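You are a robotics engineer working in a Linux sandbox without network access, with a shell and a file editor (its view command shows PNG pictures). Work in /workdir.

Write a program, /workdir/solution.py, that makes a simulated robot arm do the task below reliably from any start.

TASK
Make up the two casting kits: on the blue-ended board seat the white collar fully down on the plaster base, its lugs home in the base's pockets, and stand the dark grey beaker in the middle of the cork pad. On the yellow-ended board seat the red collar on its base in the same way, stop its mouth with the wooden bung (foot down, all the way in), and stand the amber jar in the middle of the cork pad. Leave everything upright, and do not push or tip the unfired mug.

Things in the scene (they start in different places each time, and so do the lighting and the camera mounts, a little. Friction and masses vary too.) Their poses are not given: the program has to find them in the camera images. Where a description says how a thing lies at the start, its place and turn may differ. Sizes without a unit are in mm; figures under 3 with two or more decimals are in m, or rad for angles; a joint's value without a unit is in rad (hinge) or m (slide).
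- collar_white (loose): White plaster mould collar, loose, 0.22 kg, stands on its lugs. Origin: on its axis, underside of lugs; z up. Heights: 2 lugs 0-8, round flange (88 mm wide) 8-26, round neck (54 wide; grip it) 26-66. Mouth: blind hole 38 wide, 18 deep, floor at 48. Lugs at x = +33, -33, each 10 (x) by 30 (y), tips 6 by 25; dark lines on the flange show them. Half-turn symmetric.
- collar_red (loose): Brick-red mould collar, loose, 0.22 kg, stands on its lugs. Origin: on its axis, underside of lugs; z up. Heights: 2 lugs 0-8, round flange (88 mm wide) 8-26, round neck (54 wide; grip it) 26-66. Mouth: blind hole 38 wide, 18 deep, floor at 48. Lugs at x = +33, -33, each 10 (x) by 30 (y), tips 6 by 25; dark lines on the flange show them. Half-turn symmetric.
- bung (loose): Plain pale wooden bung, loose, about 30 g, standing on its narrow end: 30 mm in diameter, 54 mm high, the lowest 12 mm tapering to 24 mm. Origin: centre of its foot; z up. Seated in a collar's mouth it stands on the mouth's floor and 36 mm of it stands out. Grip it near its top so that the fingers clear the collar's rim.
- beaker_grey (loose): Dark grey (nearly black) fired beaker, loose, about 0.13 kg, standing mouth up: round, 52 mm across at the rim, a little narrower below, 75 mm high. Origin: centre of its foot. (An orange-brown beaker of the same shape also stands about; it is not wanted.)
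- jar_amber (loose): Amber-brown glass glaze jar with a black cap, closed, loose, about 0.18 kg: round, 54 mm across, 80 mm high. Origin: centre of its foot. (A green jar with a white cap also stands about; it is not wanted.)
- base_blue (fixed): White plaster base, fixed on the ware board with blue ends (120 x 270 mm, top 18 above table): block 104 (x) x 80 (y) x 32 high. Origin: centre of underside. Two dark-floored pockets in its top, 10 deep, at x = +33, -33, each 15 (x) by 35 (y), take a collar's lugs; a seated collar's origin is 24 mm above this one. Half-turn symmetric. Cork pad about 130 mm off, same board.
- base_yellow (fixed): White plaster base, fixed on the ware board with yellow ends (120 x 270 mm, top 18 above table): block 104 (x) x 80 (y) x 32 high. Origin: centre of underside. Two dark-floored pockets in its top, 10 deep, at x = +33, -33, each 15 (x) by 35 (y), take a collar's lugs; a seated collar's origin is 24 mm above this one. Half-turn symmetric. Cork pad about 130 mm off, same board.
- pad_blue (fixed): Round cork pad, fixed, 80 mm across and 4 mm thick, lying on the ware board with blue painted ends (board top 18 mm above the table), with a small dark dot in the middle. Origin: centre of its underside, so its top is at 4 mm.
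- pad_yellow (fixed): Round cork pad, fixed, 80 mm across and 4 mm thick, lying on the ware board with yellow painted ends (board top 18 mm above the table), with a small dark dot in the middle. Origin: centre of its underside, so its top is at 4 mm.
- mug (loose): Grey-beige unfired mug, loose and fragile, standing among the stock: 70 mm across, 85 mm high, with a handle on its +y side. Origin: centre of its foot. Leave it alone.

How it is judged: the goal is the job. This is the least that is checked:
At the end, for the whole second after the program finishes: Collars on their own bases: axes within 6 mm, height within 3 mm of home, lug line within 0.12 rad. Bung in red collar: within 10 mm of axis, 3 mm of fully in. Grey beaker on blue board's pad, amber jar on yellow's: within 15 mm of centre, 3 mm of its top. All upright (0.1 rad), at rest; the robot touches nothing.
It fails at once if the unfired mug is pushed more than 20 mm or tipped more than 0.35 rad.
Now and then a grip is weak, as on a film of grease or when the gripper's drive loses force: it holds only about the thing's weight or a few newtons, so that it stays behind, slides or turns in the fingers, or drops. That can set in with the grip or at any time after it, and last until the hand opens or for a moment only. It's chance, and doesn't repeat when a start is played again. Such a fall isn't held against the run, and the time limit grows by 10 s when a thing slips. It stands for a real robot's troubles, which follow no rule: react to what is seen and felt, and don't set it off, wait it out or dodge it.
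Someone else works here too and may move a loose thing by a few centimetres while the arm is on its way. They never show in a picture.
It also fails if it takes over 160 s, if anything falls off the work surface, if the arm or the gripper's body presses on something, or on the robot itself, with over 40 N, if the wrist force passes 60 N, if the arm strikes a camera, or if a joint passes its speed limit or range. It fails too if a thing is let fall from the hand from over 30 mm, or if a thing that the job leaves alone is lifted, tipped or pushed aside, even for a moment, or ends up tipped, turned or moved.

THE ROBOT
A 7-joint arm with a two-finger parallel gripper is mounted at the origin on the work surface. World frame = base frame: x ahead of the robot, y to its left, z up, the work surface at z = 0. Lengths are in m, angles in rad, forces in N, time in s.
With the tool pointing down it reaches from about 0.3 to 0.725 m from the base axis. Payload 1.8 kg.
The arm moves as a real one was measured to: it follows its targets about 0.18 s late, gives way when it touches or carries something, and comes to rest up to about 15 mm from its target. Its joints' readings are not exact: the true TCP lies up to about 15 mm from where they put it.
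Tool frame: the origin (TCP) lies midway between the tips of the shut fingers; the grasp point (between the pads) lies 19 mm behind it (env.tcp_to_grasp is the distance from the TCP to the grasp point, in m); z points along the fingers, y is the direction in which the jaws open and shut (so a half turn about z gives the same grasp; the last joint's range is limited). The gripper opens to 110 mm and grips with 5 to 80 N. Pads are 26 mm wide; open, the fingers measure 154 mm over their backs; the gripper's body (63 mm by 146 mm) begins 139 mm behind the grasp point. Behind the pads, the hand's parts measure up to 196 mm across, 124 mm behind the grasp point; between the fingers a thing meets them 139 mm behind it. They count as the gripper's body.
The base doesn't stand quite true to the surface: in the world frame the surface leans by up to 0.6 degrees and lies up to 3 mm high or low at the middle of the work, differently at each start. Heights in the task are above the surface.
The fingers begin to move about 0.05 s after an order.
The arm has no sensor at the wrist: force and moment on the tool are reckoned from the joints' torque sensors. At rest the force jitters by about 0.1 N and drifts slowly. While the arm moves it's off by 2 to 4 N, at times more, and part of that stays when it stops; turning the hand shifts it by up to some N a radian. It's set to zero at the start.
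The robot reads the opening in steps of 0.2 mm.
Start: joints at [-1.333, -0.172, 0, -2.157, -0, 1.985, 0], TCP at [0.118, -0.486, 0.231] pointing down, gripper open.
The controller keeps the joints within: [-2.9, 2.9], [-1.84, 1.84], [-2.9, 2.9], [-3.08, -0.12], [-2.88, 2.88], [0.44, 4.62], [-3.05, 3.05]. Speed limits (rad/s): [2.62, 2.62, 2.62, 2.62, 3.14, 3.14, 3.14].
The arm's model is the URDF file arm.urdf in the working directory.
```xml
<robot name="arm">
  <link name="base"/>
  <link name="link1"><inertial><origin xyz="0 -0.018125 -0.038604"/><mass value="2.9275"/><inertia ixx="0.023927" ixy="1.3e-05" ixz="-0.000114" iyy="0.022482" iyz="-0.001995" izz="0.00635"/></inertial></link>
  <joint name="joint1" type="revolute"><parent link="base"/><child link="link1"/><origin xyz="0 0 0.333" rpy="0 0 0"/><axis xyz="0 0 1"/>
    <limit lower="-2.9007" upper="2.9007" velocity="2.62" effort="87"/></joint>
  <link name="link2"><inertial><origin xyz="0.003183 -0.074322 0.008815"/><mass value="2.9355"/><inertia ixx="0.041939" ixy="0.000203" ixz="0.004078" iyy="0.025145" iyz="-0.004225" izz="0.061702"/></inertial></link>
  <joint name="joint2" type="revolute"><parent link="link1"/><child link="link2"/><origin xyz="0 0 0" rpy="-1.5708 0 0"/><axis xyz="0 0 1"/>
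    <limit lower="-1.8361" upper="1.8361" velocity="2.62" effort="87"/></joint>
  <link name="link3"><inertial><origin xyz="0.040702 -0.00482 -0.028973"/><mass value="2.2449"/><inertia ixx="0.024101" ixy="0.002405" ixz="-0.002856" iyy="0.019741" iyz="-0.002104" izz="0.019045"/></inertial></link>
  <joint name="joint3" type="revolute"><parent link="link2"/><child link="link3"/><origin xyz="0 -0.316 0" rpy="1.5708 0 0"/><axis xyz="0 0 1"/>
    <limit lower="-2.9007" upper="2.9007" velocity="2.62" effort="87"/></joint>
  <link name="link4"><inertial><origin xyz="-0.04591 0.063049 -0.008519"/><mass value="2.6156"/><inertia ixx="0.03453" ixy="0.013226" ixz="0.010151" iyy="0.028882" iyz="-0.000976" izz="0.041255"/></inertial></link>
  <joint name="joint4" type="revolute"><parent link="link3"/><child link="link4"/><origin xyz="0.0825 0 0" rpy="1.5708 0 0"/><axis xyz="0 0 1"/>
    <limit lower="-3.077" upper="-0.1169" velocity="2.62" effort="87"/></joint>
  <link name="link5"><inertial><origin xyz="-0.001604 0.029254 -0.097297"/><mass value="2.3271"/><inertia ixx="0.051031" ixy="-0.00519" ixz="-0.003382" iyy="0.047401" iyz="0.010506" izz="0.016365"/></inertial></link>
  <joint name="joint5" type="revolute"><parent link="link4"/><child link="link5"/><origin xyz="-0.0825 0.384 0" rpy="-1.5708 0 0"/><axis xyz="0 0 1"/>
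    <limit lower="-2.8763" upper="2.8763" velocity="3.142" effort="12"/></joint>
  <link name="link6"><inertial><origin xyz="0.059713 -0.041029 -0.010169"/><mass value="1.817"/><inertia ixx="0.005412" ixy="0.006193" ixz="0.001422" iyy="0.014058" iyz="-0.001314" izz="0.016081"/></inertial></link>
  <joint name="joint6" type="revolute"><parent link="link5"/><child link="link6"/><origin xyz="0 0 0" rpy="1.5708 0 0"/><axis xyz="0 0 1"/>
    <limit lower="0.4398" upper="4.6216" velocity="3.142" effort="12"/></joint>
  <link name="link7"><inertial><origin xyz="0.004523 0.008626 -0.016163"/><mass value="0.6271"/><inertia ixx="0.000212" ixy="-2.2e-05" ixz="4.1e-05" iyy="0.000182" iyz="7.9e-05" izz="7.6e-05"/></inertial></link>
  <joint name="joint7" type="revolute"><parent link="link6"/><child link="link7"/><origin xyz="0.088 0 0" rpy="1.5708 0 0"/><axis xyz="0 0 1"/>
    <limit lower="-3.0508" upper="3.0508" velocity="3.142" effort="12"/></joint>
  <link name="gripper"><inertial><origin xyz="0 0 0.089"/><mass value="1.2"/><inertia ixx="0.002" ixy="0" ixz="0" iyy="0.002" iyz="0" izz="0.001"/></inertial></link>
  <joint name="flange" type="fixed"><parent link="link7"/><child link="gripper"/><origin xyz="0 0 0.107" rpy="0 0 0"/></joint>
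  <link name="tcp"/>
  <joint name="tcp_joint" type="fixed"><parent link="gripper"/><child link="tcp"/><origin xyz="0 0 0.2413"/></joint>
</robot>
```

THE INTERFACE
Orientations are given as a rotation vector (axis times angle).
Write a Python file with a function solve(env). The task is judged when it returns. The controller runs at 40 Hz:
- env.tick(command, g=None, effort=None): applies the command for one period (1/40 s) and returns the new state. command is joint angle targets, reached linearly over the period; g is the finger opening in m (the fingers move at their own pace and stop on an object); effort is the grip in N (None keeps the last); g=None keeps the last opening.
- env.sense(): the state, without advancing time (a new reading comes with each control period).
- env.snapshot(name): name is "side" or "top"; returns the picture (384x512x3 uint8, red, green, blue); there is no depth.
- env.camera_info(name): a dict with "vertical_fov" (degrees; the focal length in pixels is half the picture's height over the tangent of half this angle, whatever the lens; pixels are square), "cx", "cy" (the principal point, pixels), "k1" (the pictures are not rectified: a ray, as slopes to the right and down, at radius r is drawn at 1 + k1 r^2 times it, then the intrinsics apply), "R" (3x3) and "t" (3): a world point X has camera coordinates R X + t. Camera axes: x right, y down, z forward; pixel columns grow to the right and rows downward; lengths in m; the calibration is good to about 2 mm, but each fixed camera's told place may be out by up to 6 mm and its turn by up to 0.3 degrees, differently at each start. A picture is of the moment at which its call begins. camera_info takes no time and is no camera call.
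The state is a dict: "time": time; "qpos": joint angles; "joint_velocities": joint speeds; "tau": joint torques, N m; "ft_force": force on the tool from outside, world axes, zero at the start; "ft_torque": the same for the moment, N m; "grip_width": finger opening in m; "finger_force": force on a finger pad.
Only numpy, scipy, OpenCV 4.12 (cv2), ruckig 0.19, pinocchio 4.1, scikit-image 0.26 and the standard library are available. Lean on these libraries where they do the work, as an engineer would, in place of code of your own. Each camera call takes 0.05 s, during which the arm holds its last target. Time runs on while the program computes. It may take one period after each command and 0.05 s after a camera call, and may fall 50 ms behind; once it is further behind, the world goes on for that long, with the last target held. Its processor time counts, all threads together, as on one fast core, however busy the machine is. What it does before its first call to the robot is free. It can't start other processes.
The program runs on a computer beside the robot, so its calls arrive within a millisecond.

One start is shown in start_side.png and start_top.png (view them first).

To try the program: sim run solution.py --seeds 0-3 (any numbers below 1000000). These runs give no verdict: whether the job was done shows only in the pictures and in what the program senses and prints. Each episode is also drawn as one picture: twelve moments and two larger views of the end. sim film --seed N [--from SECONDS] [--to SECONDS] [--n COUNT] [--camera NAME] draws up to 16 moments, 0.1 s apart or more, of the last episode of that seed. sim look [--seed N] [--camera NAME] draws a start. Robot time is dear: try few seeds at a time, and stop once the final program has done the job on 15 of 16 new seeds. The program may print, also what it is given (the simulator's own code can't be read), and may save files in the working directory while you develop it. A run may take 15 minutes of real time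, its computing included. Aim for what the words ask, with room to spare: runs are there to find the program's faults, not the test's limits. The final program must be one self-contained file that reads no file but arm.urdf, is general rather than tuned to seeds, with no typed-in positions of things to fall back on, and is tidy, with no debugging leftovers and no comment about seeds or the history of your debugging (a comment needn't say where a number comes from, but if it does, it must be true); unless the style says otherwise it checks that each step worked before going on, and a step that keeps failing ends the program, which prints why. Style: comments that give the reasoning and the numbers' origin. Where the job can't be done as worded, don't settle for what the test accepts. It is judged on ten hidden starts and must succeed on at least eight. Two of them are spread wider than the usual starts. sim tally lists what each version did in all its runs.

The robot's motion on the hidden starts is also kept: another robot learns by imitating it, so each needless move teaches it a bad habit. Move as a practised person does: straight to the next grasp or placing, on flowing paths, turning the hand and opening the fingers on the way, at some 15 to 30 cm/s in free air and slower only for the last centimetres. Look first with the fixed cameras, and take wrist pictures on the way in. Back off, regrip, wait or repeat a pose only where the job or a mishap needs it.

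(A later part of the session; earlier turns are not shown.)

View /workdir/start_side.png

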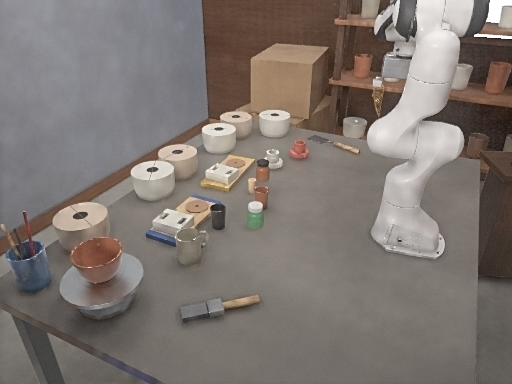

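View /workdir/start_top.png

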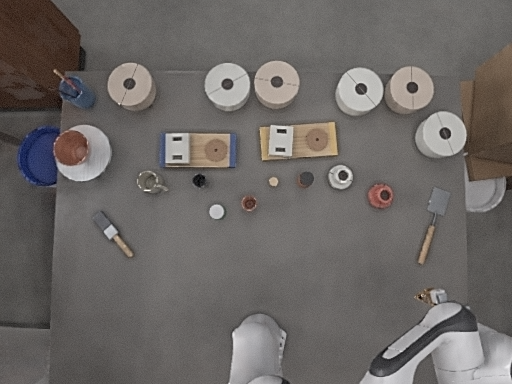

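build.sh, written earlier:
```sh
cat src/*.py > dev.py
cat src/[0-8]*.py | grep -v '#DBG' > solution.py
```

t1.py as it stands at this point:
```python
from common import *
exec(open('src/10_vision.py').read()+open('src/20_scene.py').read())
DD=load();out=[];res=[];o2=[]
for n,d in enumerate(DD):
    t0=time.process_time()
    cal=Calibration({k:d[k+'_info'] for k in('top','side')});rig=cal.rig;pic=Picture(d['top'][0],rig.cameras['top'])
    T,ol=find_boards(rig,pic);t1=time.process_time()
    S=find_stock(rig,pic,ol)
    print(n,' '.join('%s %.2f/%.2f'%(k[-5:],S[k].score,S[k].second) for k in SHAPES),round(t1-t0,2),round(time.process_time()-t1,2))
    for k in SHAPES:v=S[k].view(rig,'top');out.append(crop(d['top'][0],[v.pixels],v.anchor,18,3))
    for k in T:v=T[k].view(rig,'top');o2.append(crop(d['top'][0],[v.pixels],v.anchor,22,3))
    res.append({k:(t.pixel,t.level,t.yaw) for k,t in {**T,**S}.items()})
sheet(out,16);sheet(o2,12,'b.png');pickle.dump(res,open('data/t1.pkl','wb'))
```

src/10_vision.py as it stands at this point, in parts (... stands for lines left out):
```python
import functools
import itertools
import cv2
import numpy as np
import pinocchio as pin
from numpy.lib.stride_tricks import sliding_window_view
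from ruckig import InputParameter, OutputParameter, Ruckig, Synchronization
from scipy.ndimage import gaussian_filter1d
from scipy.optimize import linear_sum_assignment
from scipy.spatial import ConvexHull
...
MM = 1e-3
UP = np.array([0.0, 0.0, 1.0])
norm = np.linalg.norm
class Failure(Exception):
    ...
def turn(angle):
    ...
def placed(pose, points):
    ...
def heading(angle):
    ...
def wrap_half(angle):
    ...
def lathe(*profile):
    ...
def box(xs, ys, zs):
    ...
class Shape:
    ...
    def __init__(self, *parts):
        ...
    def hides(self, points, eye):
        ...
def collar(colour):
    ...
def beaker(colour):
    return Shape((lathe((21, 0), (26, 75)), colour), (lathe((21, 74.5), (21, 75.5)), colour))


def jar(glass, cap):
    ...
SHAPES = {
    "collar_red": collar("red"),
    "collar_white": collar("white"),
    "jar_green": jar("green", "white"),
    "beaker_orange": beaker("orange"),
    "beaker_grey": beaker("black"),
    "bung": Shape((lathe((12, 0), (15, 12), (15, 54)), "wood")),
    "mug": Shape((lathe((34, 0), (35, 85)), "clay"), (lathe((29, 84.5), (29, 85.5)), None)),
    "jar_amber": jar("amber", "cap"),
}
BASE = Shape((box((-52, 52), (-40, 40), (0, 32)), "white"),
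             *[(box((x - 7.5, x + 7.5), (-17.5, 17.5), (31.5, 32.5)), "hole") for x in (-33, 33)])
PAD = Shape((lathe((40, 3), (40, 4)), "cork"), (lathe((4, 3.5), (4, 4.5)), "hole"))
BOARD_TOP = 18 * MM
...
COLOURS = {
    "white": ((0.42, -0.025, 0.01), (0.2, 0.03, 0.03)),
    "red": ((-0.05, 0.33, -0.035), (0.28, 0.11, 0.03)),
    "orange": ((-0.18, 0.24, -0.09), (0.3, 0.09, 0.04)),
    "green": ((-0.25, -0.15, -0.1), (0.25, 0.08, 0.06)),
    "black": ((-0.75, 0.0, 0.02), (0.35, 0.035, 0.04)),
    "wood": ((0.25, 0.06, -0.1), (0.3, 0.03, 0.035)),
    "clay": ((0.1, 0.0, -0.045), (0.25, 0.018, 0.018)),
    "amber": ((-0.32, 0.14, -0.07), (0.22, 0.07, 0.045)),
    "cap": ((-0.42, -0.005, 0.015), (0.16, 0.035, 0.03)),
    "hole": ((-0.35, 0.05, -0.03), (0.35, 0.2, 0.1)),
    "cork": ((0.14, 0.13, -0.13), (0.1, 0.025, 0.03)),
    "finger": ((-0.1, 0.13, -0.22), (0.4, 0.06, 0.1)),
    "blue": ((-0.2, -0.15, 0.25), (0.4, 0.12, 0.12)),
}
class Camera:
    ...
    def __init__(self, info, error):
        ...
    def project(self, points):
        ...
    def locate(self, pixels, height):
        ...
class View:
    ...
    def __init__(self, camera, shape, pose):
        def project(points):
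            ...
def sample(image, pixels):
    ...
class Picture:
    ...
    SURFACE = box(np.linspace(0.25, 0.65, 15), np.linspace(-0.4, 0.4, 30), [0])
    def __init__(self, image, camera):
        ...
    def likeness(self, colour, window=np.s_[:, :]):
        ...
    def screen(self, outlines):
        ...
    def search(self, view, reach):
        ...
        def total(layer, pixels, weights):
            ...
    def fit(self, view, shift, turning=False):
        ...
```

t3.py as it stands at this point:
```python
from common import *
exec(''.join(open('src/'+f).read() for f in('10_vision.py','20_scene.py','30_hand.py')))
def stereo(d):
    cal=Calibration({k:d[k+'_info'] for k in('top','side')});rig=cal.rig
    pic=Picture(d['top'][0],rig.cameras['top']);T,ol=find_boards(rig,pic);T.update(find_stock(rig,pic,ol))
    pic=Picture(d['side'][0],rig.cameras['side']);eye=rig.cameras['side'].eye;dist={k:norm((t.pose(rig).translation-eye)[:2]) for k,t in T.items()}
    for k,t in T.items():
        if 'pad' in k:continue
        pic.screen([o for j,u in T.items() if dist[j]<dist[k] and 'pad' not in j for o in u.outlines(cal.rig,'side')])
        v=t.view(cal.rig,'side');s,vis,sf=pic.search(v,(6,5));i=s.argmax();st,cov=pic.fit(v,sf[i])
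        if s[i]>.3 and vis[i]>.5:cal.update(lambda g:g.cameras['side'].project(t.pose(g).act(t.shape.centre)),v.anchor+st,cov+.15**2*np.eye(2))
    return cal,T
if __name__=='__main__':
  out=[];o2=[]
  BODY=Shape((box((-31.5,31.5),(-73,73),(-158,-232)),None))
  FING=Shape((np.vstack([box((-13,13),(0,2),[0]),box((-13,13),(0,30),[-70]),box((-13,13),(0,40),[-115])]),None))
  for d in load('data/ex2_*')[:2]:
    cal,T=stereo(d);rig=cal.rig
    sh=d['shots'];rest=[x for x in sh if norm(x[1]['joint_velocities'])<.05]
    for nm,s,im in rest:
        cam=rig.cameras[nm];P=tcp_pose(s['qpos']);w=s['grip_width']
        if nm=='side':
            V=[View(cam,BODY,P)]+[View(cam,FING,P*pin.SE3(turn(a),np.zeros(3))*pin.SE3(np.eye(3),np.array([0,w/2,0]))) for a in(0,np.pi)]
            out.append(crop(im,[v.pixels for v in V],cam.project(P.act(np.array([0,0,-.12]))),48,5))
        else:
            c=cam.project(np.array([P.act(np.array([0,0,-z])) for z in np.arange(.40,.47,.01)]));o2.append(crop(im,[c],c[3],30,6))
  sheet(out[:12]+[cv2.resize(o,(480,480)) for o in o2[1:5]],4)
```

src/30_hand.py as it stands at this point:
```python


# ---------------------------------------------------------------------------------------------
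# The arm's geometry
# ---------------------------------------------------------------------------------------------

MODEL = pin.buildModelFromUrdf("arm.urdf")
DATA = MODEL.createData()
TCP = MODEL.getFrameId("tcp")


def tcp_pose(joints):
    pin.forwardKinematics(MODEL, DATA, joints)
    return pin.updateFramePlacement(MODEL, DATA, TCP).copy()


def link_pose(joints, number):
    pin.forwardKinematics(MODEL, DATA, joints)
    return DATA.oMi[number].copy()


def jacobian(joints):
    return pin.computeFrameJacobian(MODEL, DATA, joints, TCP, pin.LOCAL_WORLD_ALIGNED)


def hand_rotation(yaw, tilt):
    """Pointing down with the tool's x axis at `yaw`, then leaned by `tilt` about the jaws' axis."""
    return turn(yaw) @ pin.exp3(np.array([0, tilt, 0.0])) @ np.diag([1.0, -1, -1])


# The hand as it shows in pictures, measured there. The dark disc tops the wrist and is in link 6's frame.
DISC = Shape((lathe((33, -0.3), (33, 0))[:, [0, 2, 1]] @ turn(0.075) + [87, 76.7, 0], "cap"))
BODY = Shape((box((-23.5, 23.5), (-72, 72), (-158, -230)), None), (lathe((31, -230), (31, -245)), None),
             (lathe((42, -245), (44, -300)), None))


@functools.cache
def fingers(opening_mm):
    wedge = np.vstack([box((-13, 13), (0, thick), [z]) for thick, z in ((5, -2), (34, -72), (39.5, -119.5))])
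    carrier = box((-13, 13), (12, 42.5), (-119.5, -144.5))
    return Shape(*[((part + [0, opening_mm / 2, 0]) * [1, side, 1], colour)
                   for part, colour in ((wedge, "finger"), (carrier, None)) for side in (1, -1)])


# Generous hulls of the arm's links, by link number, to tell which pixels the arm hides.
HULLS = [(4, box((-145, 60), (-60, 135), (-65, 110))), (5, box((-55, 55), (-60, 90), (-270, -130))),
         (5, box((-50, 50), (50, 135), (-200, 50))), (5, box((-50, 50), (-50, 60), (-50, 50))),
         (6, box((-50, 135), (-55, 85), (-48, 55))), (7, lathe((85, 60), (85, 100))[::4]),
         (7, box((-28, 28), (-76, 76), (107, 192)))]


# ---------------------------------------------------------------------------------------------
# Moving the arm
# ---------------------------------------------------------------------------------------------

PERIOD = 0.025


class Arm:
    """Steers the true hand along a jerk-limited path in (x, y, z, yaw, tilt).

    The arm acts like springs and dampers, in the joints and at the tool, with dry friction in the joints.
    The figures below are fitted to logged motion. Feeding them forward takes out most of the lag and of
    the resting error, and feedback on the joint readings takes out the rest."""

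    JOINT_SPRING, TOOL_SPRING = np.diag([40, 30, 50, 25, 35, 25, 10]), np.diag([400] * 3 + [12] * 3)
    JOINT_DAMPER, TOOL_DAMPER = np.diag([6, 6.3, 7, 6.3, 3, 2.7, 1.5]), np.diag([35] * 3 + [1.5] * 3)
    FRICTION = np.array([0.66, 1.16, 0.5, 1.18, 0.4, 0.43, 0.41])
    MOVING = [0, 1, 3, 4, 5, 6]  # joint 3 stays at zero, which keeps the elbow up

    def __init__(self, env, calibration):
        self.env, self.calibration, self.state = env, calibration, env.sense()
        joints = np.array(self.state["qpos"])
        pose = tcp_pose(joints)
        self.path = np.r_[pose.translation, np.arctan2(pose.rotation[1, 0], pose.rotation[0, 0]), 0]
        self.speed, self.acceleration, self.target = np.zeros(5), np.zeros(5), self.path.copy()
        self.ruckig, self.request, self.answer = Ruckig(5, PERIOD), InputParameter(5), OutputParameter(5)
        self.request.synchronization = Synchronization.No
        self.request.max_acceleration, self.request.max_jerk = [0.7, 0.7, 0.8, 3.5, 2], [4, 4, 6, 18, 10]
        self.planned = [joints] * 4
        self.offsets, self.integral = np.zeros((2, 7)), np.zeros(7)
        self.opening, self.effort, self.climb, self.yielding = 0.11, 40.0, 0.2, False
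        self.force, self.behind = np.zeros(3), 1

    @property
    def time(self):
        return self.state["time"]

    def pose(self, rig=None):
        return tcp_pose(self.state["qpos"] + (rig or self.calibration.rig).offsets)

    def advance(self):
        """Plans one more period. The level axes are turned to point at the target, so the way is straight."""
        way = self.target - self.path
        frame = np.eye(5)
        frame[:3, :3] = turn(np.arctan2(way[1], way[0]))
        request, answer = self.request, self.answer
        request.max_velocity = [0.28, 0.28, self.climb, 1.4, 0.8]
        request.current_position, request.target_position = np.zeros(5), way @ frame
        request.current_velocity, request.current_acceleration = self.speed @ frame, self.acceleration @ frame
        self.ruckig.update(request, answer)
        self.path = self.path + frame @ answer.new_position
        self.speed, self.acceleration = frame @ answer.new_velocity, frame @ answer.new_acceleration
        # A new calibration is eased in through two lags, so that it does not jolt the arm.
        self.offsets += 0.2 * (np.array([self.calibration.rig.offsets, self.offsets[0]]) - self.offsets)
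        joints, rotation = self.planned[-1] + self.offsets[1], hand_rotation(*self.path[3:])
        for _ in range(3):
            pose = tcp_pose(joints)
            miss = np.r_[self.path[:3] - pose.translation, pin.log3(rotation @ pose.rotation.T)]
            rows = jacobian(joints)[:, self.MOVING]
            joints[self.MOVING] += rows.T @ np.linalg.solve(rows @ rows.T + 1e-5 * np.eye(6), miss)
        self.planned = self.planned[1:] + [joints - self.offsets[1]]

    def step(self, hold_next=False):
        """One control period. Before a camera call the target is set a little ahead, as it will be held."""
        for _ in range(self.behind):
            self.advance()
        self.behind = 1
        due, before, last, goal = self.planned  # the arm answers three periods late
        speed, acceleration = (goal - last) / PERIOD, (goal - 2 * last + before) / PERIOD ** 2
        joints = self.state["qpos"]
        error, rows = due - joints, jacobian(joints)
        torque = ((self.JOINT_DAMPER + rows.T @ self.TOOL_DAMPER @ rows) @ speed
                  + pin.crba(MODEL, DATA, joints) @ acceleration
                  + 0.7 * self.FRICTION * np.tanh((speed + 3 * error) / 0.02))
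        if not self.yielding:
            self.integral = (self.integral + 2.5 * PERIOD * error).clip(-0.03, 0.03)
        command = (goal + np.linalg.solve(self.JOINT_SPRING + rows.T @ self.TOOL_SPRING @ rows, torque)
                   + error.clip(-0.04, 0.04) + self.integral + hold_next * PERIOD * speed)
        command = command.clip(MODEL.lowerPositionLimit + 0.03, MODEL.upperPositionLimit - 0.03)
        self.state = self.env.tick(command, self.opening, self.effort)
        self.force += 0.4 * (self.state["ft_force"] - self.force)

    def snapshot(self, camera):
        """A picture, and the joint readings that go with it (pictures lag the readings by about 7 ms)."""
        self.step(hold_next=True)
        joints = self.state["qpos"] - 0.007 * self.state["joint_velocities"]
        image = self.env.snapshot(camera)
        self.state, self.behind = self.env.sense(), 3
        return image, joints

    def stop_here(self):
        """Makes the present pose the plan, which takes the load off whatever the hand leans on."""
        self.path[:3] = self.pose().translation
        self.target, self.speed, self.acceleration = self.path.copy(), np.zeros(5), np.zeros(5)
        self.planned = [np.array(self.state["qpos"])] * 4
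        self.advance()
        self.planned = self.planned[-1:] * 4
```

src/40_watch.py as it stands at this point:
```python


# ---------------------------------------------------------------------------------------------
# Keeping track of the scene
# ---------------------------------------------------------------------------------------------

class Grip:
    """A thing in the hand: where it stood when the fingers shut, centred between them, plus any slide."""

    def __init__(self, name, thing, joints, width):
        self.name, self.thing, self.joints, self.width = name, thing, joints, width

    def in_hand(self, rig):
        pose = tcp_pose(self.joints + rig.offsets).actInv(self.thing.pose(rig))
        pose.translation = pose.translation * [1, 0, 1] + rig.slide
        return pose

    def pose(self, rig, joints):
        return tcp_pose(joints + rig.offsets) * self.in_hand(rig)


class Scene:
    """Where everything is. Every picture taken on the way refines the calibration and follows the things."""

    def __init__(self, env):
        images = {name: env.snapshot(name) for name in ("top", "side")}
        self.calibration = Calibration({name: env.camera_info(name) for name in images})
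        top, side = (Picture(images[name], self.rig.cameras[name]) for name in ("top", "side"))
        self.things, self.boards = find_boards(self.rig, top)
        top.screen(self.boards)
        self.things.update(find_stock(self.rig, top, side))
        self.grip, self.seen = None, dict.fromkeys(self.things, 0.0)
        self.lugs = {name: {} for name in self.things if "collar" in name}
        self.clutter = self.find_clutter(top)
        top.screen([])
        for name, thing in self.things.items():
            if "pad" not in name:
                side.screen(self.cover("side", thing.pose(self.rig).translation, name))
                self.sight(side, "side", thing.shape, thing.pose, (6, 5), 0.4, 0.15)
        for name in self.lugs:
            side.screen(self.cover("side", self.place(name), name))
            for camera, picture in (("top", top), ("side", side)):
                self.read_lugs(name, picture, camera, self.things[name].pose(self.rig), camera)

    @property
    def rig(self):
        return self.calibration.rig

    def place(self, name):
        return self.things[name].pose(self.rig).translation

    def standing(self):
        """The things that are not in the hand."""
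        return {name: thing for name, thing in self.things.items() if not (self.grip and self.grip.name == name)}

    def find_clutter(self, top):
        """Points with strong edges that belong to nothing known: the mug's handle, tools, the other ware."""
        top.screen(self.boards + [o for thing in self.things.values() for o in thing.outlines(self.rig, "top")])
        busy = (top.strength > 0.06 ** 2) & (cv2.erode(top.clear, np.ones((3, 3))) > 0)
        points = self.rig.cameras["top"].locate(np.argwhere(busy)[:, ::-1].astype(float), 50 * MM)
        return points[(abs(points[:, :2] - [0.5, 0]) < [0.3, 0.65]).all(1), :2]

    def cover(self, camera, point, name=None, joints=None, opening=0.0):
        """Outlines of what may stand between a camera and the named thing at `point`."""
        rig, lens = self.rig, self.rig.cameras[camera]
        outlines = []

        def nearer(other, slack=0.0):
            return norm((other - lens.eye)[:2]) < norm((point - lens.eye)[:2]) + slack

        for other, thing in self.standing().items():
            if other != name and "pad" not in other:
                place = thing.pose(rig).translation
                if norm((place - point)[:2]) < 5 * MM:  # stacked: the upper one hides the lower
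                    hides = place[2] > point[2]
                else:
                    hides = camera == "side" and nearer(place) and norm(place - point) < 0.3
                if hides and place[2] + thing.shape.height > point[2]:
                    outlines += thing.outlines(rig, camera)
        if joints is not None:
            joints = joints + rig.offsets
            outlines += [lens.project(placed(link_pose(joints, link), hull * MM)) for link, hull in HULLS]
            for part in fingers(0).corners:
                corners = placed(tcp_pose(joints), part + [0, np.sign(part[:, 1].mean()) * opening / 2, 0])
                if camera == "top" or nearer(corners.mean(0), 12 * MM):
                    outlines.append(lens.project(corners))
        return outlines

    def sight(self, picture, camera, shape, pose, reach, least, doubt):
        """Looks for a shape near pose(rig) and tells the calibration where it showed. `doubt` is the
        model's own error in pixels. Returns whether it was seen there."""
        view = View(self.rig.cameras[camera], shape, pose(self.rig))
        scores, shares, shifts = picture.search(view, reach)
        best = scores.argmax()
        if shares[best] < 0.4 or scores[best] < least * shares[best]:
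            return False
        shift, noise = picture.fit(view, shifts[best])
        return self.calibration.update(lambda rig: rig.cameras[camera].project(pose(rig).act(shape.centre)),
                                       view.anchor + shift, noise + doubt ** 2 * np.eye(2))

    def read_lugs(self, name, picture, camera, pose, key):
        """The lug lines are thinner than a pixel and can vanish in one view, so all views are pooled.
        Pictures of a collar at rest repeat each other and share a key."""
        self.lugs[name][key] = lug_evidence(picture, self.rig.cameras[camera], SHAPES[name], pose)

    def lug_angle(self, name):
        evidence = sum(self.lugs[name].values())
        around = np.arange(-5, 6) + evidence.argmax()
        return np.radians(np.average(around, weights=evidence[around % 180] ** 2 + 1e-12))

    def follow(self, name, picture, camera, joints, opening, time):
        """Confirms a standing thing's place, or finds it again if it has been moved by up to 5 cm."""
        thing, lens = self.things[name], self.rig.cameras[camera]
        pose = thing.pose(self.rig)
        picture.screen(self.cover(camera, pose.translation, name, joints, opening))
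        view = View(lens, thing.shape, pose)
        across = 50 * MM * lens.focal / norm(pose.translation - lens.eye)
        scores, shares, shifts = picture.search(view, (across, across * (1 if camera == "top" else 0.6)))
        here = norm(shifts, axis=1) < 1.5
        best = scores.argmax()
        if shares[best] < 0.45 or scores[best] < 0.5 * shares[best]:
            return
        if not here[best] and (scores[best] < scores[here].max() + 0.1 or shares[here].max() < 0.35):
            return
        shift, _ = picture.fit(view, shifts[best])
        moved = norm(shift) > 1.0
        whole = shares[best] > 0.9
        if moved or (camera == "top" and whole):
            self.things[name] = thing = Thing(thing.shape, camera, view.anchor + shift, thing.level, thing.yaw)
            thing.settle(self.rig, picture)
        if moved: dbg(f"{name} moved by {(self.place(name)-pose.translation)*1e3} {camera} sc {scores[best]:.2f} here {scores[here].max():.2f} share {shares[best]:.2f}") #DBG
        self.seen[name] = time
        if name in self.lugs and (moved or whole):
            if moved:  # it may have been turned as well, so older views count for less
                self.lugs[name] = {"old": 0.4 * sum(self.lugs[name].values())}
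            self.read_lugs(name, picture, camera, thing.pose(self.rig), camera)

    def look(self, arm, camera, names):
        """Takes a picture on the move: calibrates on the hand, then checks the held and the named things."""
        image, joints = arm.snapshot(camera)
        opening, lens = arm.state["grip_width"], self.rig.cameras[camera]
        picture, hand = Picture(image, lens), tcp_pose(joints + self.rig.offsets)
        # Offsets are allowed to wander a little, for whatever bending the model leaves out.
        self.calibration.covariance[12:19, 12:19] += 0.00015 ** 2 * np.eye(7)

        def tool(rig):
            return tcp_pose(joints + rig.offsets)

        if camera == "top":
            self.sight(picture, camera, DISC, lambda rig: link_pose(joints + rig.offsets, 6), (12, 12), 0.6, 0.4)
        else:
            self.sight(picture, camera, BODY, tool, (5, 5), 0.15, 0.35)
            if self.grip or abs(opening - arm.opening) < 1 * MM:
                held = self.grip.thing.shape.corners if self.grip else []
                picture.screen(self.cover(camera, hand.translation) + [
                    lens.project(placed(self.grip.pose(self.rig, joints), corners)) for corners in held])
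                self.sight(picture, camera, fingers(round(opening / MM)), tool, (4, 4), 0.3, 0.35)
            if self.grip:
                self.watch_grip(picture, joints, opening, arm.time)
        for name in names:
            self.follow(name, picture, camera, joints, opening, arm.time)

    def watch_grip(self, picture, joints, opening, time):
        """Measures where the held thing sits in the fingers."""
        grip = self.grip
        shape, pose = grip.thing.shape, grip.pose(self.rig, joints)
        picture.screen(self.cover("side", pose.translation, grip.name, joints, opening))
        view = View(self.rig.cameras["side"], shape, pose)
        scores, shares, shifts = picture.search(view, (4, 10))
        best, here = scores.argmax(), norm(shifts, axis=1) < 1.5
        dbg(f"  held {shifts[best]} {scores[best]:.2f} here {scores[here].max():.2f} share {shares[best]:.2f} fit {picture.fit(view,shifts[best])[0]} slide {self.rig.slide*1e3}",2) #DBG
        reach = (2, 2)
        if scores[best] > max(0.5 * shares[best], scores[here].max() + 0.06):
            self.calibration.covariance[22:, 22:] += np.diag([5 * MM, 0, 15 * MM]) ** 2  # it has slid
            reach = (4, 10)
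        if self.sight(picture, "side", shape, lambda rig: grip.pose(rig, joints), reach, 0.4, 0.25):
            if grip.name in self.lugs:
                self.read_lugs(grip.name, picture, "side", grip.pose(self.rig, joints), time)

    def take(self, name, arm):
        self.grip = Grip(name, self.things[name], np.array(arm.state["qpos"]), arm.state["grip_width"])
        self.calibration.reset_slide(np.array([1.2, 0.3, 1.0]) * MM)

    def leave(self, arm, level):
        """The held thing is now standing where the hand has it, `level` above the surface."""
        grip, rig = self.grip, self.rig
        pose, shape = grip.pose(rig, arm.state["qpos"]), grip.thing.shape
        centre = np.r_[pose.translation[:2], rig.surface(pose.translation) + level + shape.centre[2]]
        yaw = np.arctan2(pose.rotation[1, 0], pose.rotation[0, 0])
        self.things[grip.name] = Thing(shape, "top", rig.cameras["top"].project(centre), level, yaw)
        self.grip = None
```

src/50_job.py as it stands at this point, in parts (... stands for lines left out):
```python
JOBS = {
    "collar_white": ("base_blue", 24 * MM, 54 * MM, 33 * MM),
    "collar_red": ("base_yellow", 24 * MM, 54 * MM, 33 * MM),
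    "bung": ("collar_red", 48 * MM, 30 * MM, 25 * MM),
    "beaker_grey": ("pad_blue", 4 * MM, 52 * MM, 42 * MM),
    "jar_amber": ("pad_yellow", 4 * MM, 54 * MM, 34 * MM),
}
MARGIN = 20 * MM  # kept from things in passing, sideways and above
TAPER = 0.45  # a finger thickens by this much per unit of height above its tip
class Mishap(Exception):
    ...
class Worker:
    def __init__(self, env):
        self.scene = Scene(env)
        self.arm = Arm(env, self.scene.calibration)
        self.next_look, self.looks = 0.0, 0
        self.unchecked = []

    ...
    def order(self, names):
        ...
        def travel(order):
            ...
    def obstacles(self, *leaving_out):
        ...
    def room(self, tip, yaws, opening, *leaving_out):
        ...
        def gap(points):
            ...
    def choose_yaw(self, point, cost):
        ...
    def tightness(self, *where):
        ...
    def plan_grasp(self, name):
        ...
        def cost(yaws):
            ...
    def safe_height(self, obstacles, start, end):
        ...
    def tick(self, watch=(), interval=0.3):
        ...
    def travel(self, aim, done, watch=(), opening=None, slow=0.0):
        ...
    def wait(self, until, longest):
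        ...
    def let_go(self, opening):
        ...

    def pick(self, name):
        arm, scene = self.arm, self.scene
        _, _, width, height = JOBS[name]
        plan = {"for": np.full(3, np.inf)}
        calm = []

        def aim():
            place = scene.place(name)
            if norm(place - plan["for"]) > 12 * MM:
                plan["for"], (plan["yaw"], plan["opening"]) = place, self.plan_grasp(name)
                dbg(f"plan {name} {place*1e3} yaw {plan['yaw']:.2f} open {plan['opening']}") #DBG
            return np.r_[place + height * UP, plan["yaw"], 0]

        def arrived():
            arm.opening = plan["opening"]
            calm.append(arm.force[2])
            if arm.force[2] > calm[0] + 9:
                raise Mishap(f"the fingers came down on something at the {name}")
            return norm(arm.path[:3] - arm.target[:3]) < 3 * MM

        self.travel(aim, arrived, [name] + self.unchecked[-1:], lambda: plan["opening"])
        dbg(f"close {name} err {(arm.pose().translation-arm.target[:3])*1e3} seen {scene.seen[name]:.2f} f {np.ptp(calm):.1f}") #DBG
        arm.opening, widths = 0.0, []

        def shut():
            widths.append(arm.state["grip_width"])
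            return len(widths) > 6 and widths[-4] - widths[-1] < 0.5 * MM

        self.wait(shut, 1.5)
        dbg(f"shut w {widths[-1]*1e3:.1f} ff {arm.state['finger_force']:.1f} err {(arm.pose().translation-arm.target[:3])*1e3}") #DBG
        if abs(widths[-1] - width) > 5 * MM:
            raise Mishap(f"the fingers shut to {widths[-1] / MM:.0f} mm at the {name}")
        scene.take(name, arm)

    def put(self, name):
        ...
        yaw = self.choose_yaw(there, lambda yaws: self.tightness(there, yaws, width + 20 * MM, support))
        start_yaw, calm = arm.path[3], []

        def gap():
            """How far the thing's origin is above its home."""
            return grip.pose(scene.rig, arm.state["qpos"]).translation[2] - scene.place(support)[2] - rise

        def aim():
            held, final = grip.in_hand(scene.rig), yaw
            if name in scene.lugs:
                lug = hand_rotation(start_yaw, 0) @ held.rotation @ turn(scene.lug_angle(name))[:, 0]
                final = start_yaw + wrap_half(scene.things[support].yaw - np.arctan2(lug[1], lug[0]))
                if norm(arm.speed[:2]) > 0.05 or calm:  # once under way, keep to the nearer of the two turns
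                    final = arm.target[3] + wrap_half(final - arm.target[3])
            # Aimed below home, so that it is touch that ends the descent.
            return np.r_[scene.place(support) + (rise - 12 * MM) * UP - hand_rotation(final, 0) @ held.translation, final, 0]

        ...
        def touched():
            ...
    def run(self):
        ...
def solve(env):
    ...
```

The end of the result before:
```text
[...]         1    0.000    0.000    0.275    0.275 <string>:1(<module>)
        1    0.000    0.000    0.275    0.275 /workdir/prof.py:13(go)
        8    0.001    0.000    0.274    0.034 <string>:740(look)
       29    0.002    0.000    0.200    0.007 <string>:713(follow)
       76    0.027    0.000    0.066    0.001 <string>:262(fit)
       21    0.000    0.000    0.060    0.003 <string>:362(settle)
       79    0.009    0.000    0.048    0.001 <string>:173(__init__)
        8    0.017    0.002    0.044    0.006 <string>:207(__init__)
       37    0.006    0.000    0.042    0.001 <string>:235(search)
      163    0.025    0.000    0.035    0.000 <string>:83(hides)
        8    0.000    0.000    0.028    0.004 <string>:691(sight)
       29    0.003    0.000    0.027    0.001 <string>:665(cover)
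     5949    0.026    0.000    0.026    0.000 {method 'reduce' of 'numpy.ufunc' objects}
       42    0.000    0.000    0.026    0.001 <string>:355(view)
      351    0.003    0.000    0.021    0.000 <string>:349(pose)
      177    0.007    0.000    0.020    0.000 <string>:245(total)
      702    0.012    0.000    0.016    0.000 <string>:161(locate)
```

```bash
cd /workdir; cat > ed.py <<'E'
def rep(f,*pairs):
    f='/workdir/src/'+f;s=open(f).read()
    for a,b in zip(pairs[::2],pairs[1::2]):
        assert s.count(a)==1,(f,s.count(a),a);s=s.replace(a,b)
    open(f,'w').write(s)
def between(f,a,b,new):
    f='/workdir/src/'+f;s=open(f).read();i=s.index(a);j=s.index(b,i) if b else len(s);open(f,'w').write(s[:i]+new+s[j:])
E
python3 - <<'E'
from ed import *
rep('10_vision.py','lathe((21, 0), (26, 75)), colour), (lathe((21, 74.5), (21, 75.5))','lathe((21, 0), (25.2, 75)), colour), (lathe((22, 74.5), (22, 75.5))')
between('30_hand.py','    JOINT_SPRING,','    MOVING','''    JOINT_SPRING, TOOL_SPRING = np.diag([85, 100, 63, 40, 43, 72, 9.4]), np.diag([306] * 3 + [12] * 3)
    JOINT_DAMPER, TOOL_DAMPER = np.diag([13.3, 17.5, 5.3, 9.9, 3, 8.3, 1.4]), np.diag([22] * 3 + [1.6] * 3)
    ROTORS = np.diag([0, 0.85, 0.08, 0.24, 0.09, 0.28, 0.03])
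    FRICTION = np.array([1.0, 2.3, 1.0, 1.9, 1.1, 1.1, 0.46])
''')
rep('30_hand.py','[joints] * 4','[joints] * 5','''[np.array(self.state["qpos"])] * 4''','''[np.array(self.state["qpos"])] * 5''','self.planned[-1:] * 4','self.planned[-1:] * 5',
'due, before, last, goal','past, due, before, last, goal','pin.crba(MODEL, DATA, joints) @','(pin.crba(MODEL, DATA, joints) + self.ROTORS) @','0.7 * self.FRICTION','0.85 * self.FRICTION','2.5 * PERIOD * error','1.5 * PERIOD * error',
'''        torque = (''','''        lagging = (before - past) / (2 * PERIOD) - self.state["joint_velocities"]
        torque = (''','+ error.clip(-0.04, 0.04) + self.integral','+ (error + 0.08 * lagging).clip(-0.04, 0.04) + self.integral')
rep('40_watch.py','''        """Takes a picture on the move: calibrates on the hand, then checks the held and the named things."""''',
'''        """Takes a picture on the move: calibrates on the hand, then checks the held and the named things.
        A generator, so that the work can be spread over control periods without stalling the arm."""''',
'''        opening, lens = arm.state["grip_width"], self.rig.cameras[camera]''','''        time, opening, lens = arm.time, arm.state["grip_width"], self.rig.cameras[camera]''',
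'''joints, opening, arm.time)
        for name in names:
            self.follow(name, picture, camera, joints, opening, arm.time)''','''joints, opening, time)
        for name in names:
            self.follow(name, picture, camera, joints, opening, time)
            yield''',
'''        best, here = scores.argmax(), norm(shifts, axis=1) < 1.5
''','''        scores = scores / shares.clip(0.5) - 0.01 * norm(shifts, axis=1)
        best, here = scores.argmax(), norm(shifts, axis=1) < 1.5
''','if scores[best] > max(0.5 * shares[best], scores[here].max() + 0.06):','if scores[best] > max(0.45, scores[here].max() + 0.08):',
'''    def take(self, name, arm):
        self.grip = Grip(name, self.things[name], np.array(arm.state["qpos"]), arm.state["grip_width"])''','''    def take(self, name, joints, width):
        self.grip = Grip(name, self.things[name], joints, width)''')
between('50_job.py','    def tick(','    def wait(','''    def tick(self, watch=()):
        """One control period, with a picture when one is due. Notices at once if the hand has emptied."""
        arm, scene = self.arm, self.scene
        if arm.time >= self.next_look:
            self.next_look, self.looks = arm.time + 0.3, self.looks + 1
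            if self.looks % 3 == 1:
                others = [name for name in scene.standing() if name in SHAPES and name not in watch]
                self.looking = scene.look(arm, "top", list(watch) + others)
            else:
                self.looking = scene.look(arm, "side", watch)
        else:
            arm.step()
        next(self.looking, None)
        if scene.grip and arm.state["grip_width"] < scene.grip.width - 8 * MM:
            raise Mishap(f"the {scene.grip.name} slipped out of the fingers")
        if norm(arm.force) > 30:
            raise Mishap("the hand ran into something")

    def travel(self, aim, done, watch=(), opening=None):
        """Goes to aim() = (x, y, z, yaw, tilt) in one arc: up as far as needed, across, and down, each part
        beginning before the last has ended. aim() may change on the way. Ends when done() holds there."""
        arm, deadline, descending = self.arm, self.arm.time + 12, False
        arm.climb = 0.22
        while arm.time < deadline:
            goal, obstacles, path = aim(), self.obstacles(), arm.path
            way = goal[:2] - path[:2]
            # The funnel in which the hand may sink towards the goal.
            funnel = max(8 * MM + 0.1 * norm(arm.speed[:2]), min(0.6 * (path[2] - goal[2] - 55 * MM), 40 * MM))
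            descending = norm(way) < funnel + 4 * MM * descending and abs(goal[3:] - path[3:]).max() < 0.3
            if descending:
                arm.target = goal
                if done():
                    return
            else:
                ahead = path[:2] + way * min(1, (30 * MM + 0.35 * norm(arm.speed[:2])) / (norm(way) + 1e-9))
                clear = path[2] + 0.15 * max(arm.speed[2], 0) > self.safe_height(obstacles, path[:2], ahead) - 10 * MM
                if clear:
                    arm.target = goal.copy()
                elif norm(arm.target[:2] - path[:2]) > 0.25 * norm(arm.speed[:2]) + 2 * MM:
                    arm.target[:2] = path[:2] + 0.25 * arm.speed[:2]
                arm.target[2] = max(self.safe_height(obstacles, path[:2], goal[:2]), goal[2])
                if clear and opening:
                    arm.opening = opening()
            self.tick(watch)
        raise Mishap("the hand did not get to where it was going")

''')
rep('50_job.py','self.next_look, self.looks = 0.0, 0','self.next_look, self.looks, self.looking = 0.0, 0, iter(())')
between('50_job.py','        arm.opening, widths = 0.0','    def put(','''        arm.opening, self.looking = 0.0, iter(())
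        self.wait(lambda: arm.state["finger_force"] > 0.5 or arm.state["grip_width"] < width - 2 * MM, 1.0)
        joints, widths = np.array(arm.state["qpos"]), []

        def shut():
            widths.append(arm.state["grip_width"])
            return len(widths) > 3 and widths[-4] - widths[-1] < 0.5 * MM

        self.wait(shut, 1.0)
        dbg(f"shut w {widths[-1]*1e3:.1f} ff {arm.state['finger_force']:.1f} err {(arm.pose().translation-arm.target[:3])*1e3}") #DBG
        # The pads give by about 3 mm under the grip.
        if not -8 * MM < widths[-1] - width < 4 * MM:
            raise Mishap(f"the fingers shut to {widths[-1] / MM:.0f} mm at the {name}")
        scene.take(name, joints, widths[-1])

''')
between('50_job.py','            # Aimed below home','def solve','''            return np.r_[scene.place(support) + (rise + above) * UP - hand_rotation(final, 0) @ held.translation, final, 0]

        def hovering():
            miss = arm.pose().translation - arm.target[:3]
            calm.append(arm.force[2])
            return (abs(arm.path[2] - arm.target[2]) < 2 * MM and abs(arm.path[3] - arm.target[3]) < 0.03
                    and (norm(miss[:2]) < 3 * MM or len(calm) > 60))

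        entry = {"bung": 18 * MM}.get(name, 8 * MM if name in scene.lugs else 0)
        self.travel(lambda: aim(entry + 6 * MM), hovering, [support] if name == "bung" else [])
        dbg(f"hover gap {gap()*1e3:.1f} err {(arm.pose().translation-arm.target[:3])*1e3} f {arm.force}") #DBG
        # Aimed below home, so that it is touch that ends the descent.
        arm.target, arm.climb, arm.yielding = aim(-12 * MM), 0.04, True
        self.wait(lambda: False, 0.1)
        free = arm.force[2]
        self.wait(lambda: arm.force[2] > free + 5 or gap() < -5 * MM, 1.5)
        dbg(f"touch {name} gap {gap()*1e3:.1f} err {(arm.pose().translation-arm.target[:3])*1e3} f {arm.force} free {free:.1f} slide {scene.rig.slide*1e3} off {scene.rig.offsets*1e3}") #DBG
        arm.stop_here()
        scene.leave(arm, scene.things[support].level + rise)
        self.let_go(width + 24 * MM)
        arm.yielding = False

    def run(self):
        for name in self.order(list(JOBS)):
            try:
                self.pick(name)
                self.put(name)
            except Mishap as m:
                dbg(f"MISHAP {m} at {self.arm.path[:3]*1e3}",0)
                self.scene.grip=None;self.arm.stop_here();self.arm.yielding=False;self.wait(lambda:False,.5);break
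            self.unchecked.append(name)
        self.travel(lambda: np.r_[0.33, -0.25, 0.2, self.arm.path[3], 0], lambda: True)
        self.wait(lambda: False, 0.5)


''')
rep('50_job.py','''        def aim():
            held''','''        def aim(above):
            held''')
E
echo 1 > level; sh build.sh; sim run dev.py --seeds 41-44 | cut -c1-210
```

```text
seed 41: ran (30.09 s, 0.84 s of it while the program computed)
  peaks (forces smoothed over 0.04 s; joint_speed as a share of its limit): {'wrist_N': 12.72, 'joint_speed': 0.5}; upsets: ['collar_white was moved 15 mm at 3.4 s']
  printed:
    0.00 plan jar_amber [412.8  80.9   0.8] yaw 1.34 open 0.08
    1.88 collar_red moved by [ 4.2 -3.4  0. ] top sc 0.63 here 0.63 share 1.00
    2.71 jar_amber moved by [-4.2 -3.   0. ] top sc 0.82 here 0.82 share 1.00
    2.78 collar_red moved by [-4.3  3.5 -0. ] top sc 0.62 here 0.62 share 1.00
    3.01 jar_amber moved by [ 4.4  3.2 -0. ] side sc 0.72 here 0.72 share 1.00
    3.68 collar_red moved by [-2.9 -7.9  0.1] top sc 0.57 here 0.57 share 1.00
    3.71 collar_white moved by [  0.9 -14.6   0.1] top sc 0.73 here 0.57 share 1.00
    4.01 close jar_amber err [-1.4 -1.2  0.5] seen 3.96 f 3.7
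    4.26 shut w 50.6 ff 40.0 err [ 1.  -0.7 -0.7]
    5.66 hover gap 8.0 err [-0.1  0.6  2. ] f [-0.1 -5.1 -2.6]
    6.13 touch jar_amber gap 0.1 err [-1.2  0.7 12.1] f [-3.5 -1.5  8.4] free -3.6 slide [-0.8 -0.1 -0.2] off [  1.8   0.2   4.3 -12.1   1.7  -2.5  -0. ]
    6.28 plan beaker_grey [445.4 -62.1   0.6] yaw 1.16 open 0.068
    7.96 close beaker_grey err [-0.8  0.7  0.9] seen 7.56 f 4.2
    8.18 shut w 47.5 ff 39.9 err [ 1.8  0.3 -0.3]
    10.51 hover gap 5.8 err [-1.5  1.  -0.2] f [-0.1 -3.  -1.9]
    10.98 touch beaker_grey gap -1.3 err [-1.2  0.8 10.7] f [-1.3 -4.2  8.3] free -2.8 slide [-1.  -0.  -0.4] off [  2.6   3.4   3.5 -12.1   3.6  -1.1  -0. ]
    11.13 plan collar_white [442.3 319.4  -3.4] yaw 1.33 open 0.07
    12.18 beaker_grey moved by [-0.   5.2 -0. ] top sc 0.27 here 0.27 share 0.53
    13.11 close collar_white err [-0.2 -1.4  1.6] seen 12.78 f 3.5
    13.33 shut w 51.4 ff 40.0 err [ 1.8  0.1 -0.9]
    15.11 hover gap 21.4 err [-0.3 -0.   7.4] f [-0.1 -3.  -1.5]
    15.53 touch collar_white gap 4.1 err [-1.3 -0.  16.1] f [-1.1 -4.1  4.6] free -3.8 slide [-1.  -0.1  0.1] off [ -0.7   2.2   8.  -11.9   7.3  -2.6  -0. ]
    15.68 plan collar_red [531.2 396.9  -3.7] yaw 1.24 open 0.094
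    16.01 collar_red moved by [ 2.5  8.  -0.1] side sc 0.82 here 0.72 share 1.00
    17.81 close collar_red err [ 1.  -0.7  2.3] seen 17.61 f 3.8
    18.08 shut w 51.2 ff 40.0 err [ 1.7 -0.1  0.9]
    19.46 beaker_orange moved by [-2.9  2.  -0. ] top sc 0.61 here 0.61 share 1.00
    20.41 beaker_orange moved by [ 2.5  3.  -0. ] top sc 0.57 here 0.57 share 1.00
    21.16 hover gap 13.6 err [-0.9  1.1 -0.4] f [-1.  -2.6 -3.9]
    21.78 touch collar_red gap 0.3 err [-0.4  0.7 12.2] f [-1.5 -2.6  3.6] free -1.8 slide [-1.6 -0.   0.4] off [ -0.4   2.3   6.5 -10.6   8.3  -4.8  -0. ]
    21.93 plan bung [ 439.3 -164.6    0.9] yaw -1.71 open 0.046
    23.96 beaker_orange moved by [-1.7 -2.1  0. ] top sc 0.75 here 0.75 share 1.00
    24.18 close bung err [-0.4  0.6 -1. ] seen 24.16 f 3.4
    24.41 shut w 27.0 ff 40.0 err [ 2.1 -0.3  0.7]
    25.83 hover gap 30.8 err [-0.4 -0.   6.8] f [-0.  -2.3  0.6]
    26.61 touch bung gap 0.4 err [-1.   0.2 12.4] f [-2.9 -1.7  8.4] free -0.9 slide [ 0.1 -0.  -0.5] off [  0.    2.2   6.7 -10.6   8.6  -4.8  -0. ]
    28.61 END hite [-1.5  1.4](0.8) _red [-1.   2.1](0.7) bung [-0.1 -0.3](0.8) grey [-0.1  4.7](0.5) mber [-1.9  2.3](0.7)
    file run_1799221026224334100.pkl
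seed 42: ran (30.62 s, 1.17 s of it while the program computed)
  peaks (forces smoothed over 0.04 s; joint_speed as a share of its limit): {'wrist_N': 10.29, 'joint_speed': 0.57}
  printed:
    0.00 plan beaker_grey [486.3 -54.7   0.4] yaw -0.86 open 0.092
    3.98 close beaker_grey err [-1.4 -0.9  1. ] seen 3.62 f 4.1
    4.25 shut w 47.7 ff 40.6 err [ 1.5 -0.9  1. ]
    5.00 beaker_orange moved by [ 3.  -1.9 -0. ] top sc 0.64 here 0.64 share 1.00
    6.33 hover gap 9.2 err [-0.4  1.6  3.2] f [ 1.1 -0.7 -1.5]
    6.72 touch beaker_grey gap 0.3 err [-1.8  0.9 12.3] f [-1.1 -0.   7.3] free -3.2 slide [ 1.6 -0.  -1. ] off [-0.   4.5  6.4 -8.8  3.4 -4.1 -0. ]
    6.88 plan collar_white [482.2 337.9   1.3] yaw -0.79 open 0.079
    8.68 close collar_white err [-0.4 -0.7  3.7] seen 8.47 f 2.5
    8.93 shut w 51.7 ff 40.0 err [ 1.4  0.6 -0.1]
    10.90 hover gap 11.2 err [-1.1  0.3 -2.8] f [ 0.8 -2.  -3.4]
    11.40 touch collar_white gap 0.2 err [-0.9  0.4 12.2] f [-1.  -3.6  4.8] free -4.0 slide [ 0.2 -0.  -0.3] off [-3.4  5.  10.  -8.2  6.1 -5.  -0. ]
    11.55 plan jar_amber [445.7 152.5   0.7] yaw -1.17 open 0.094
    13.55 close jar_amber err [-0.6 -1.7  2.4] seen 13.20 f 3.9
    13.82 shut w 50.6 ff 40.0 err [ 2.3 -0.7  0.8]
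    14.57 beaker_orange moved by [-5.2  0.4  0. ] top sc 0.62 here 0.62 share 1.00
    15.47 collar_white moved by [3.5 2.2 0. ] top sc 0.43 here 0.43 share 0.49
    15.53 beaker_orange moved by [ 5.1 -1.7 -0. ] top sc 0.60 here 0.60 share 1.00
    15.93 hover gap 9.5 err [0.6 0.8 3.5] f [ 0.9 -1.3 -1.6]
    16.30 touch jar_amber gap 0.2 err [-0.8  0.9 12.2] f [-1.6 -0.9  6.9] free -2.5 slide [ 0.5 -0.  -0.6] off [-2.7  4.1  8.7 -9.   7.5 -5.1 -0. ]
    16.45 plan collar_red [537.5  80.4   0.8] yaw -0.45 open 0.094
    16.93 beaker_orange moved by [-1.5  2.9  0. ] top sc 0.65 here 0.65 share 1.00
    18.32 close collar_red err [-0.2 -0.2 -1.3] seen 18.05 f 2.8
    18.65 shut w 51.2 ff 40.0 err [1.8 0.1 0.8]
    19.57 collar_white moved by [3.5 4.8 0. ] top sc 0.37 here 0.37 share 0.50
    20.82 hover gap 11.5 err [ 0.8  0.8 -2.5] f [ 0.  -0.7 -3.5]
    21.48 touch collar_red gap 1.0 err [ 0.   0.6 13. ] f [-2.2  0.1  3. ] free -2.9 slide [ 0.5  0.1 -0.7] off [-1.3  3.8  6.6 -8.3  7.  -5.9 -0.1]
    21.62 plan bung [ 360.8 -341.9   -1.5] yaw -0.96 open 0.064
    22.10 beaker_orange moved by [ 2.5 -1.7 -0. ] top sc 0.66 here 0.66 share 1.00
    23.82 close bung err [ 0.1 -0.   0.5] seen 23.55 f 4.6
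    24.15 shut w 27.0 ff 40.0 err [ 0.8 -0.7  0.3]
    25.82 beaker_orange moved by [-3.2 -1.9 -0. ] top sc 0.64 here 0.64 share 1.00
    25.98 hover gap 30.1 err [-0.5  0.8  6.1] f [ 2.1  0.1 -1.5]
    26.80 touch bung gap 0.9 err [ 0.3  0.5 12.9] f [0.7 0.5 5.6] free -1.1 slide [ 0.5 -0.  -0.3] off [-0.6  3.3  6.4 -8.9  6.8 -5.6 -0. ]
    28.62 beaker_orange moved by [4.4 1.8 0. ] top sc 0.63 here 0.63 share 1.00
    29.15 END hite [-0.4  1.2](0.8) _red [-0.7  2.1](0.6) bung [-1.5  0.8](0.6) grey [-1.4  0.5](0.6) mber [-0.1 -0.1](0.7)
    file run_1799221026837597614.pkl
seed 43: ran (30.52 s, 0.72 s of it while the program computed)
  peaks (forces smoothed over 0.04 s; joint_speed as a share of its limit): {'wrist_N': 9.62, 'joint_speed': 0.6}
  printed:
    0.00 plan collar_white [ 511.  -430.4    2.4] yaw -0.05 open 0.092
    1.82 beaker_orange moved by [2.8 1.7 0. ] top sc 0.54 here 0.54 share 1.00
    2.98 close collar_white err [0.7 0.9 1.4] seen 2.95 f 1.9
    3.25 shut w 51.2 ff 40.0 err [ 1.7 -0.4  1.3]
    6.17 hover gap 17.3 err [-1.2 -0.1  3.3] f [-2.2  0.9 -1.9]
    6.78 touch collar_white gap 2.7 err [ 0.1  0.1 14.7] f [-2.5 -0.4  2.8] free -2.9 slide [0.1 0.  0.5] off [ 2.3  4.3  2.3 -7.4  3.7 -3.8 -0. ]
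    6.92 plan collar_red [541.9 341.8   0.4] yaw -1.59 open 0.092
    7.10 beaker_grey moved by [ -9.7 -42.6   0.1] top sc 0.56 here 0.29 share 1.00
    8.00 beaker_grey moved by [10.9 43.6 -0.1] top sc 0.79 here 0.46 share 1.00
    8.68 close collar_red err [ 0.6 -0.2  4. ] seen 8.50 f 4.7
    8.95 shut w 51.4 ff 40.0 err [1.1 0.1 0.8]
    9.07 beaker_orange moved by [-0.6  3.7 -0. ] top sc 0.54 here 0.54 share 1.00
    10.00 beaker_orange moved by [ 0.8 -3.6  0. ] top sc 0.56 here 0.56 share 1.00
    11.85 hover gap 16.0 err [-0.   1.1  2. ] f [-3.5 -0.3 -1.4]
    12.40 touch collar_red gap -0.2 err [ 0.   0.8 11.8] f [-2.8  1.7  2.6] free -3.2 slide [0.5 0.1 0.7] off [ 1.9  4.7  3.4 -6.4  5.5 -3.6 -0.1]
    12.55 plan beaker_grey [442.8 127.5  -0.1] yaw 1.28 open 0.07300000000000001
    14.85 close beaker_grey err [-1.1 -1.   3.4] seen 14.82 f 2.9
    15.07 shut w 48.0 ff 40.0 err [ 1.6 -0.3 -1.6]
    16.30 hover gap 8.5 err [-1.3  0.   2.5] f [-2.  -3.  -0.8]
    16.70 touch beaker_grey gap -0.6 err [-0.8 -0.  11.4] f [-3.7 -2.2  7.4] free -0.8 slide [-0.9 -0.  -0.3] off [ 2.1  4.7  2.7 -6.7  6.5 -4.  -0.1]
    16.85 plan bung [413.2 262.2  -0.7] yaw 1.32 open 0.046
    18.88 close bung err [ 0.2 -0.7  3.6] seen 18.80 f 4.0
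    19.10 shut w 27.0 ff 40.0 err [ 1.2 -0.  -0.1]
    21.48 hover gap 30.0 err [-1.4  0.8  6. ] f [-3.6 -0.1 -1. ]
    22.27 touch bung gap -0.5 err [-1.   0.4 11.5] f [-4.9 -0.7  8.2] free 0.2 slide [ 0.2 -0.   0.3] off [ 2.2  4.4  2.7 -7.   7.  -4.7 -0.1]
    22.43 plan jar_amber [ 518.8 -230.3    1.6] yaw -0.92 open 0.094
    23.25 beaker_orange moved by [4.3 2.4 0. ] top sc 0.34 here 0.34 share 0.50
    24.52 close jar_amber err [-0.2  0.7  0.5] seen 24.38 f 3.4
    24.80 shut w 50.4 ff 40.0 err [ 2.2 -0.4  1.3]
    26.20 beaker_orange moved by [-3.3 -1.8 -0. ] top sc 0.53 here 0.53 share 1.00
    26.35 hover gap 12.3 err [-0.2 -0.4  6.3] f [-0.1 -0.2  0.2]
    26.73 touch jar_amber gap -0.5 err [-1.3  0.1 11.5] f [-5.   0.1  6.7] free -1.0 slide [ 0. -0.  0.] off [ 1.7  4.1  4.1 -7.2  7.  -4.4 -0.1]
    28.57 beaker_orange moved by [3.6 2.3 0. ] top sc 0.57 here 0.57 share 1.00
    29.07 END hite [-2.1 -0.2](0.8) _red [-1.1  3.1](0.6) bung [-0.8  0.4](0.7) grey [0.9 1.5](0.5) mber [ 0.8 -1.9](0.6)
    file run_1799221051043903142.pkl
seed 44: ran (29.47 s, 0.97 s of it while the program computed)
  peaks (forces smoothed over 0.04 s; joint_speed as a share of its limit): {'wrist_N': 11.15, 'joint_speed': 0.47}
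  printed:
    0.00 plan jar_amber [ 509.9 -494.2    4.5] yaw -1.12 open 0.094
    3.23 close jar_amber err [0.9 1.  2.4] seen 3.18 f 2.9
    3.51 shut w 50.6 ff 40.0 err [ 2.6 -0.9  1.9]
    5.71 hover gap 5.0 err [-0.8 -1.2 -1. ] f [-2.6 -1.2 -1.3]
    6.06 touch jar_amber gap -0.9 err [-1.2 -0.9 11.1] f [-2.9 -2.7  7.7] free -2.0 slide [ 0.5  0.  -0.7] off [ 2.3  4.2  5.  -5.1  5.8 -1.5  0. ]
    6.21 plan collar_red [494.1 -12.2  -1. ] yaw -0.57 open 0.094
    8.13 close collar_red err [-1.1 -1.2  1.7] seen 8.08 f 2.5
    8.41 shut w 51.7 ff 40.0 err [ 1.7 -1.3  0.6]
    9.83 hover gap 19.4 err [ 0.6 -0.2  5.4] f [-1.6 -1.1 -1.3]
    10.36 touch collar_red gap -0.9 err [-0.7 -0.1 11.1] f [-4.3  0.9  2.8] free -2.3 slide [0.1 0.  0.2] off [ 3.1  4.7  4.6 -7.3  7.1 -2.7 -0. ]
    10.51 plan beaker_grey [ 540.6 -138.3   -1.2] yaw 0.05 open 0.092
    12.33 close beaker_grey err [-0.5  1.4  0.8] seen 11.83 f 4.4
    12.61 shut w 47.7 ff 40.0 err [2.2 0.3 1.3]
    15.21 hover gap 3.1 err [-0.3 -0.5 -2.9] f [-2.8 -2.1 -1.9]
    15.56 touch beaker_grey gap -0.1 err [-1.  -0.9 11.9] f [-2.9 -2.6  8.6] free -1.3 slide [ 1.4  0.  -0.9] off [ 3.   4.3  3.8 -7.5  6.6 -4.   0. ]
    15.71 plan bung [513.6 416.9  -6.1] yaw 0.48 open 0.07
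    17.33 close bung err [0.5 0.1 4.6] seen 16.98 f 3.8
    17.61 shut w 27.0 ff 40.0 err [1.1 0.6 1. ]
    19.93 hover gap 28.8 err [-1.   2.7  4.8] f [-0.8 -1.7  1.5]
    20.73 touch bung gap -1.1 err [-0.3  1.8 10.9] f [-3.3 -2.   8.6] free -0.1 slide [ 0.8 -0.   0.2] off [ 3.1  4.5  4.1 -8.4  7.3 -4.  -0. ]
    20.88 plan collar_white [492.5 119.5  -4.4] yaw 0.79 open 0.092
    22.81 close collar_white err [-0.1  0.1 -1.4] seen 22.48 f 1.8
    23.08 shut w 51.2 ff 40.0 err [1.7 0.6 0.5]
    24.46 hover gap 19.0 err [-1.2  0.2  5. ] f [-1.7 -2.7 -0.5]
    24.91 touch collar_white gap 2.2 err [-1.3  0.1 14.2] f [-2.9 -4.6  2.7] free -2.9 slide [-0.3 -0.   0.2] off [ 2.8  4.4  4.4 -7.9  7.5 -4.7  0. ]
    28.01 END hite [-0.5  2.7](0.8) _red [-2.3  1.4](0.6) bung [-1.2  3.3](0.6) grey [1.4 0.8](0.4) mber [-0.1 -1.1](0.7)
    file run_1799221049817138088.pkl
seed 41 drawn, picture: /workdir/pics/film_38_41.png
seed 42 drawn, picture: /workdir/pics/film_38_42.png
seed 43 drawn, picture: /workdir/pics/film_38_43.png
seed 44 drawn, picture: /workdir/pics/film_38_44.png
4 run
```

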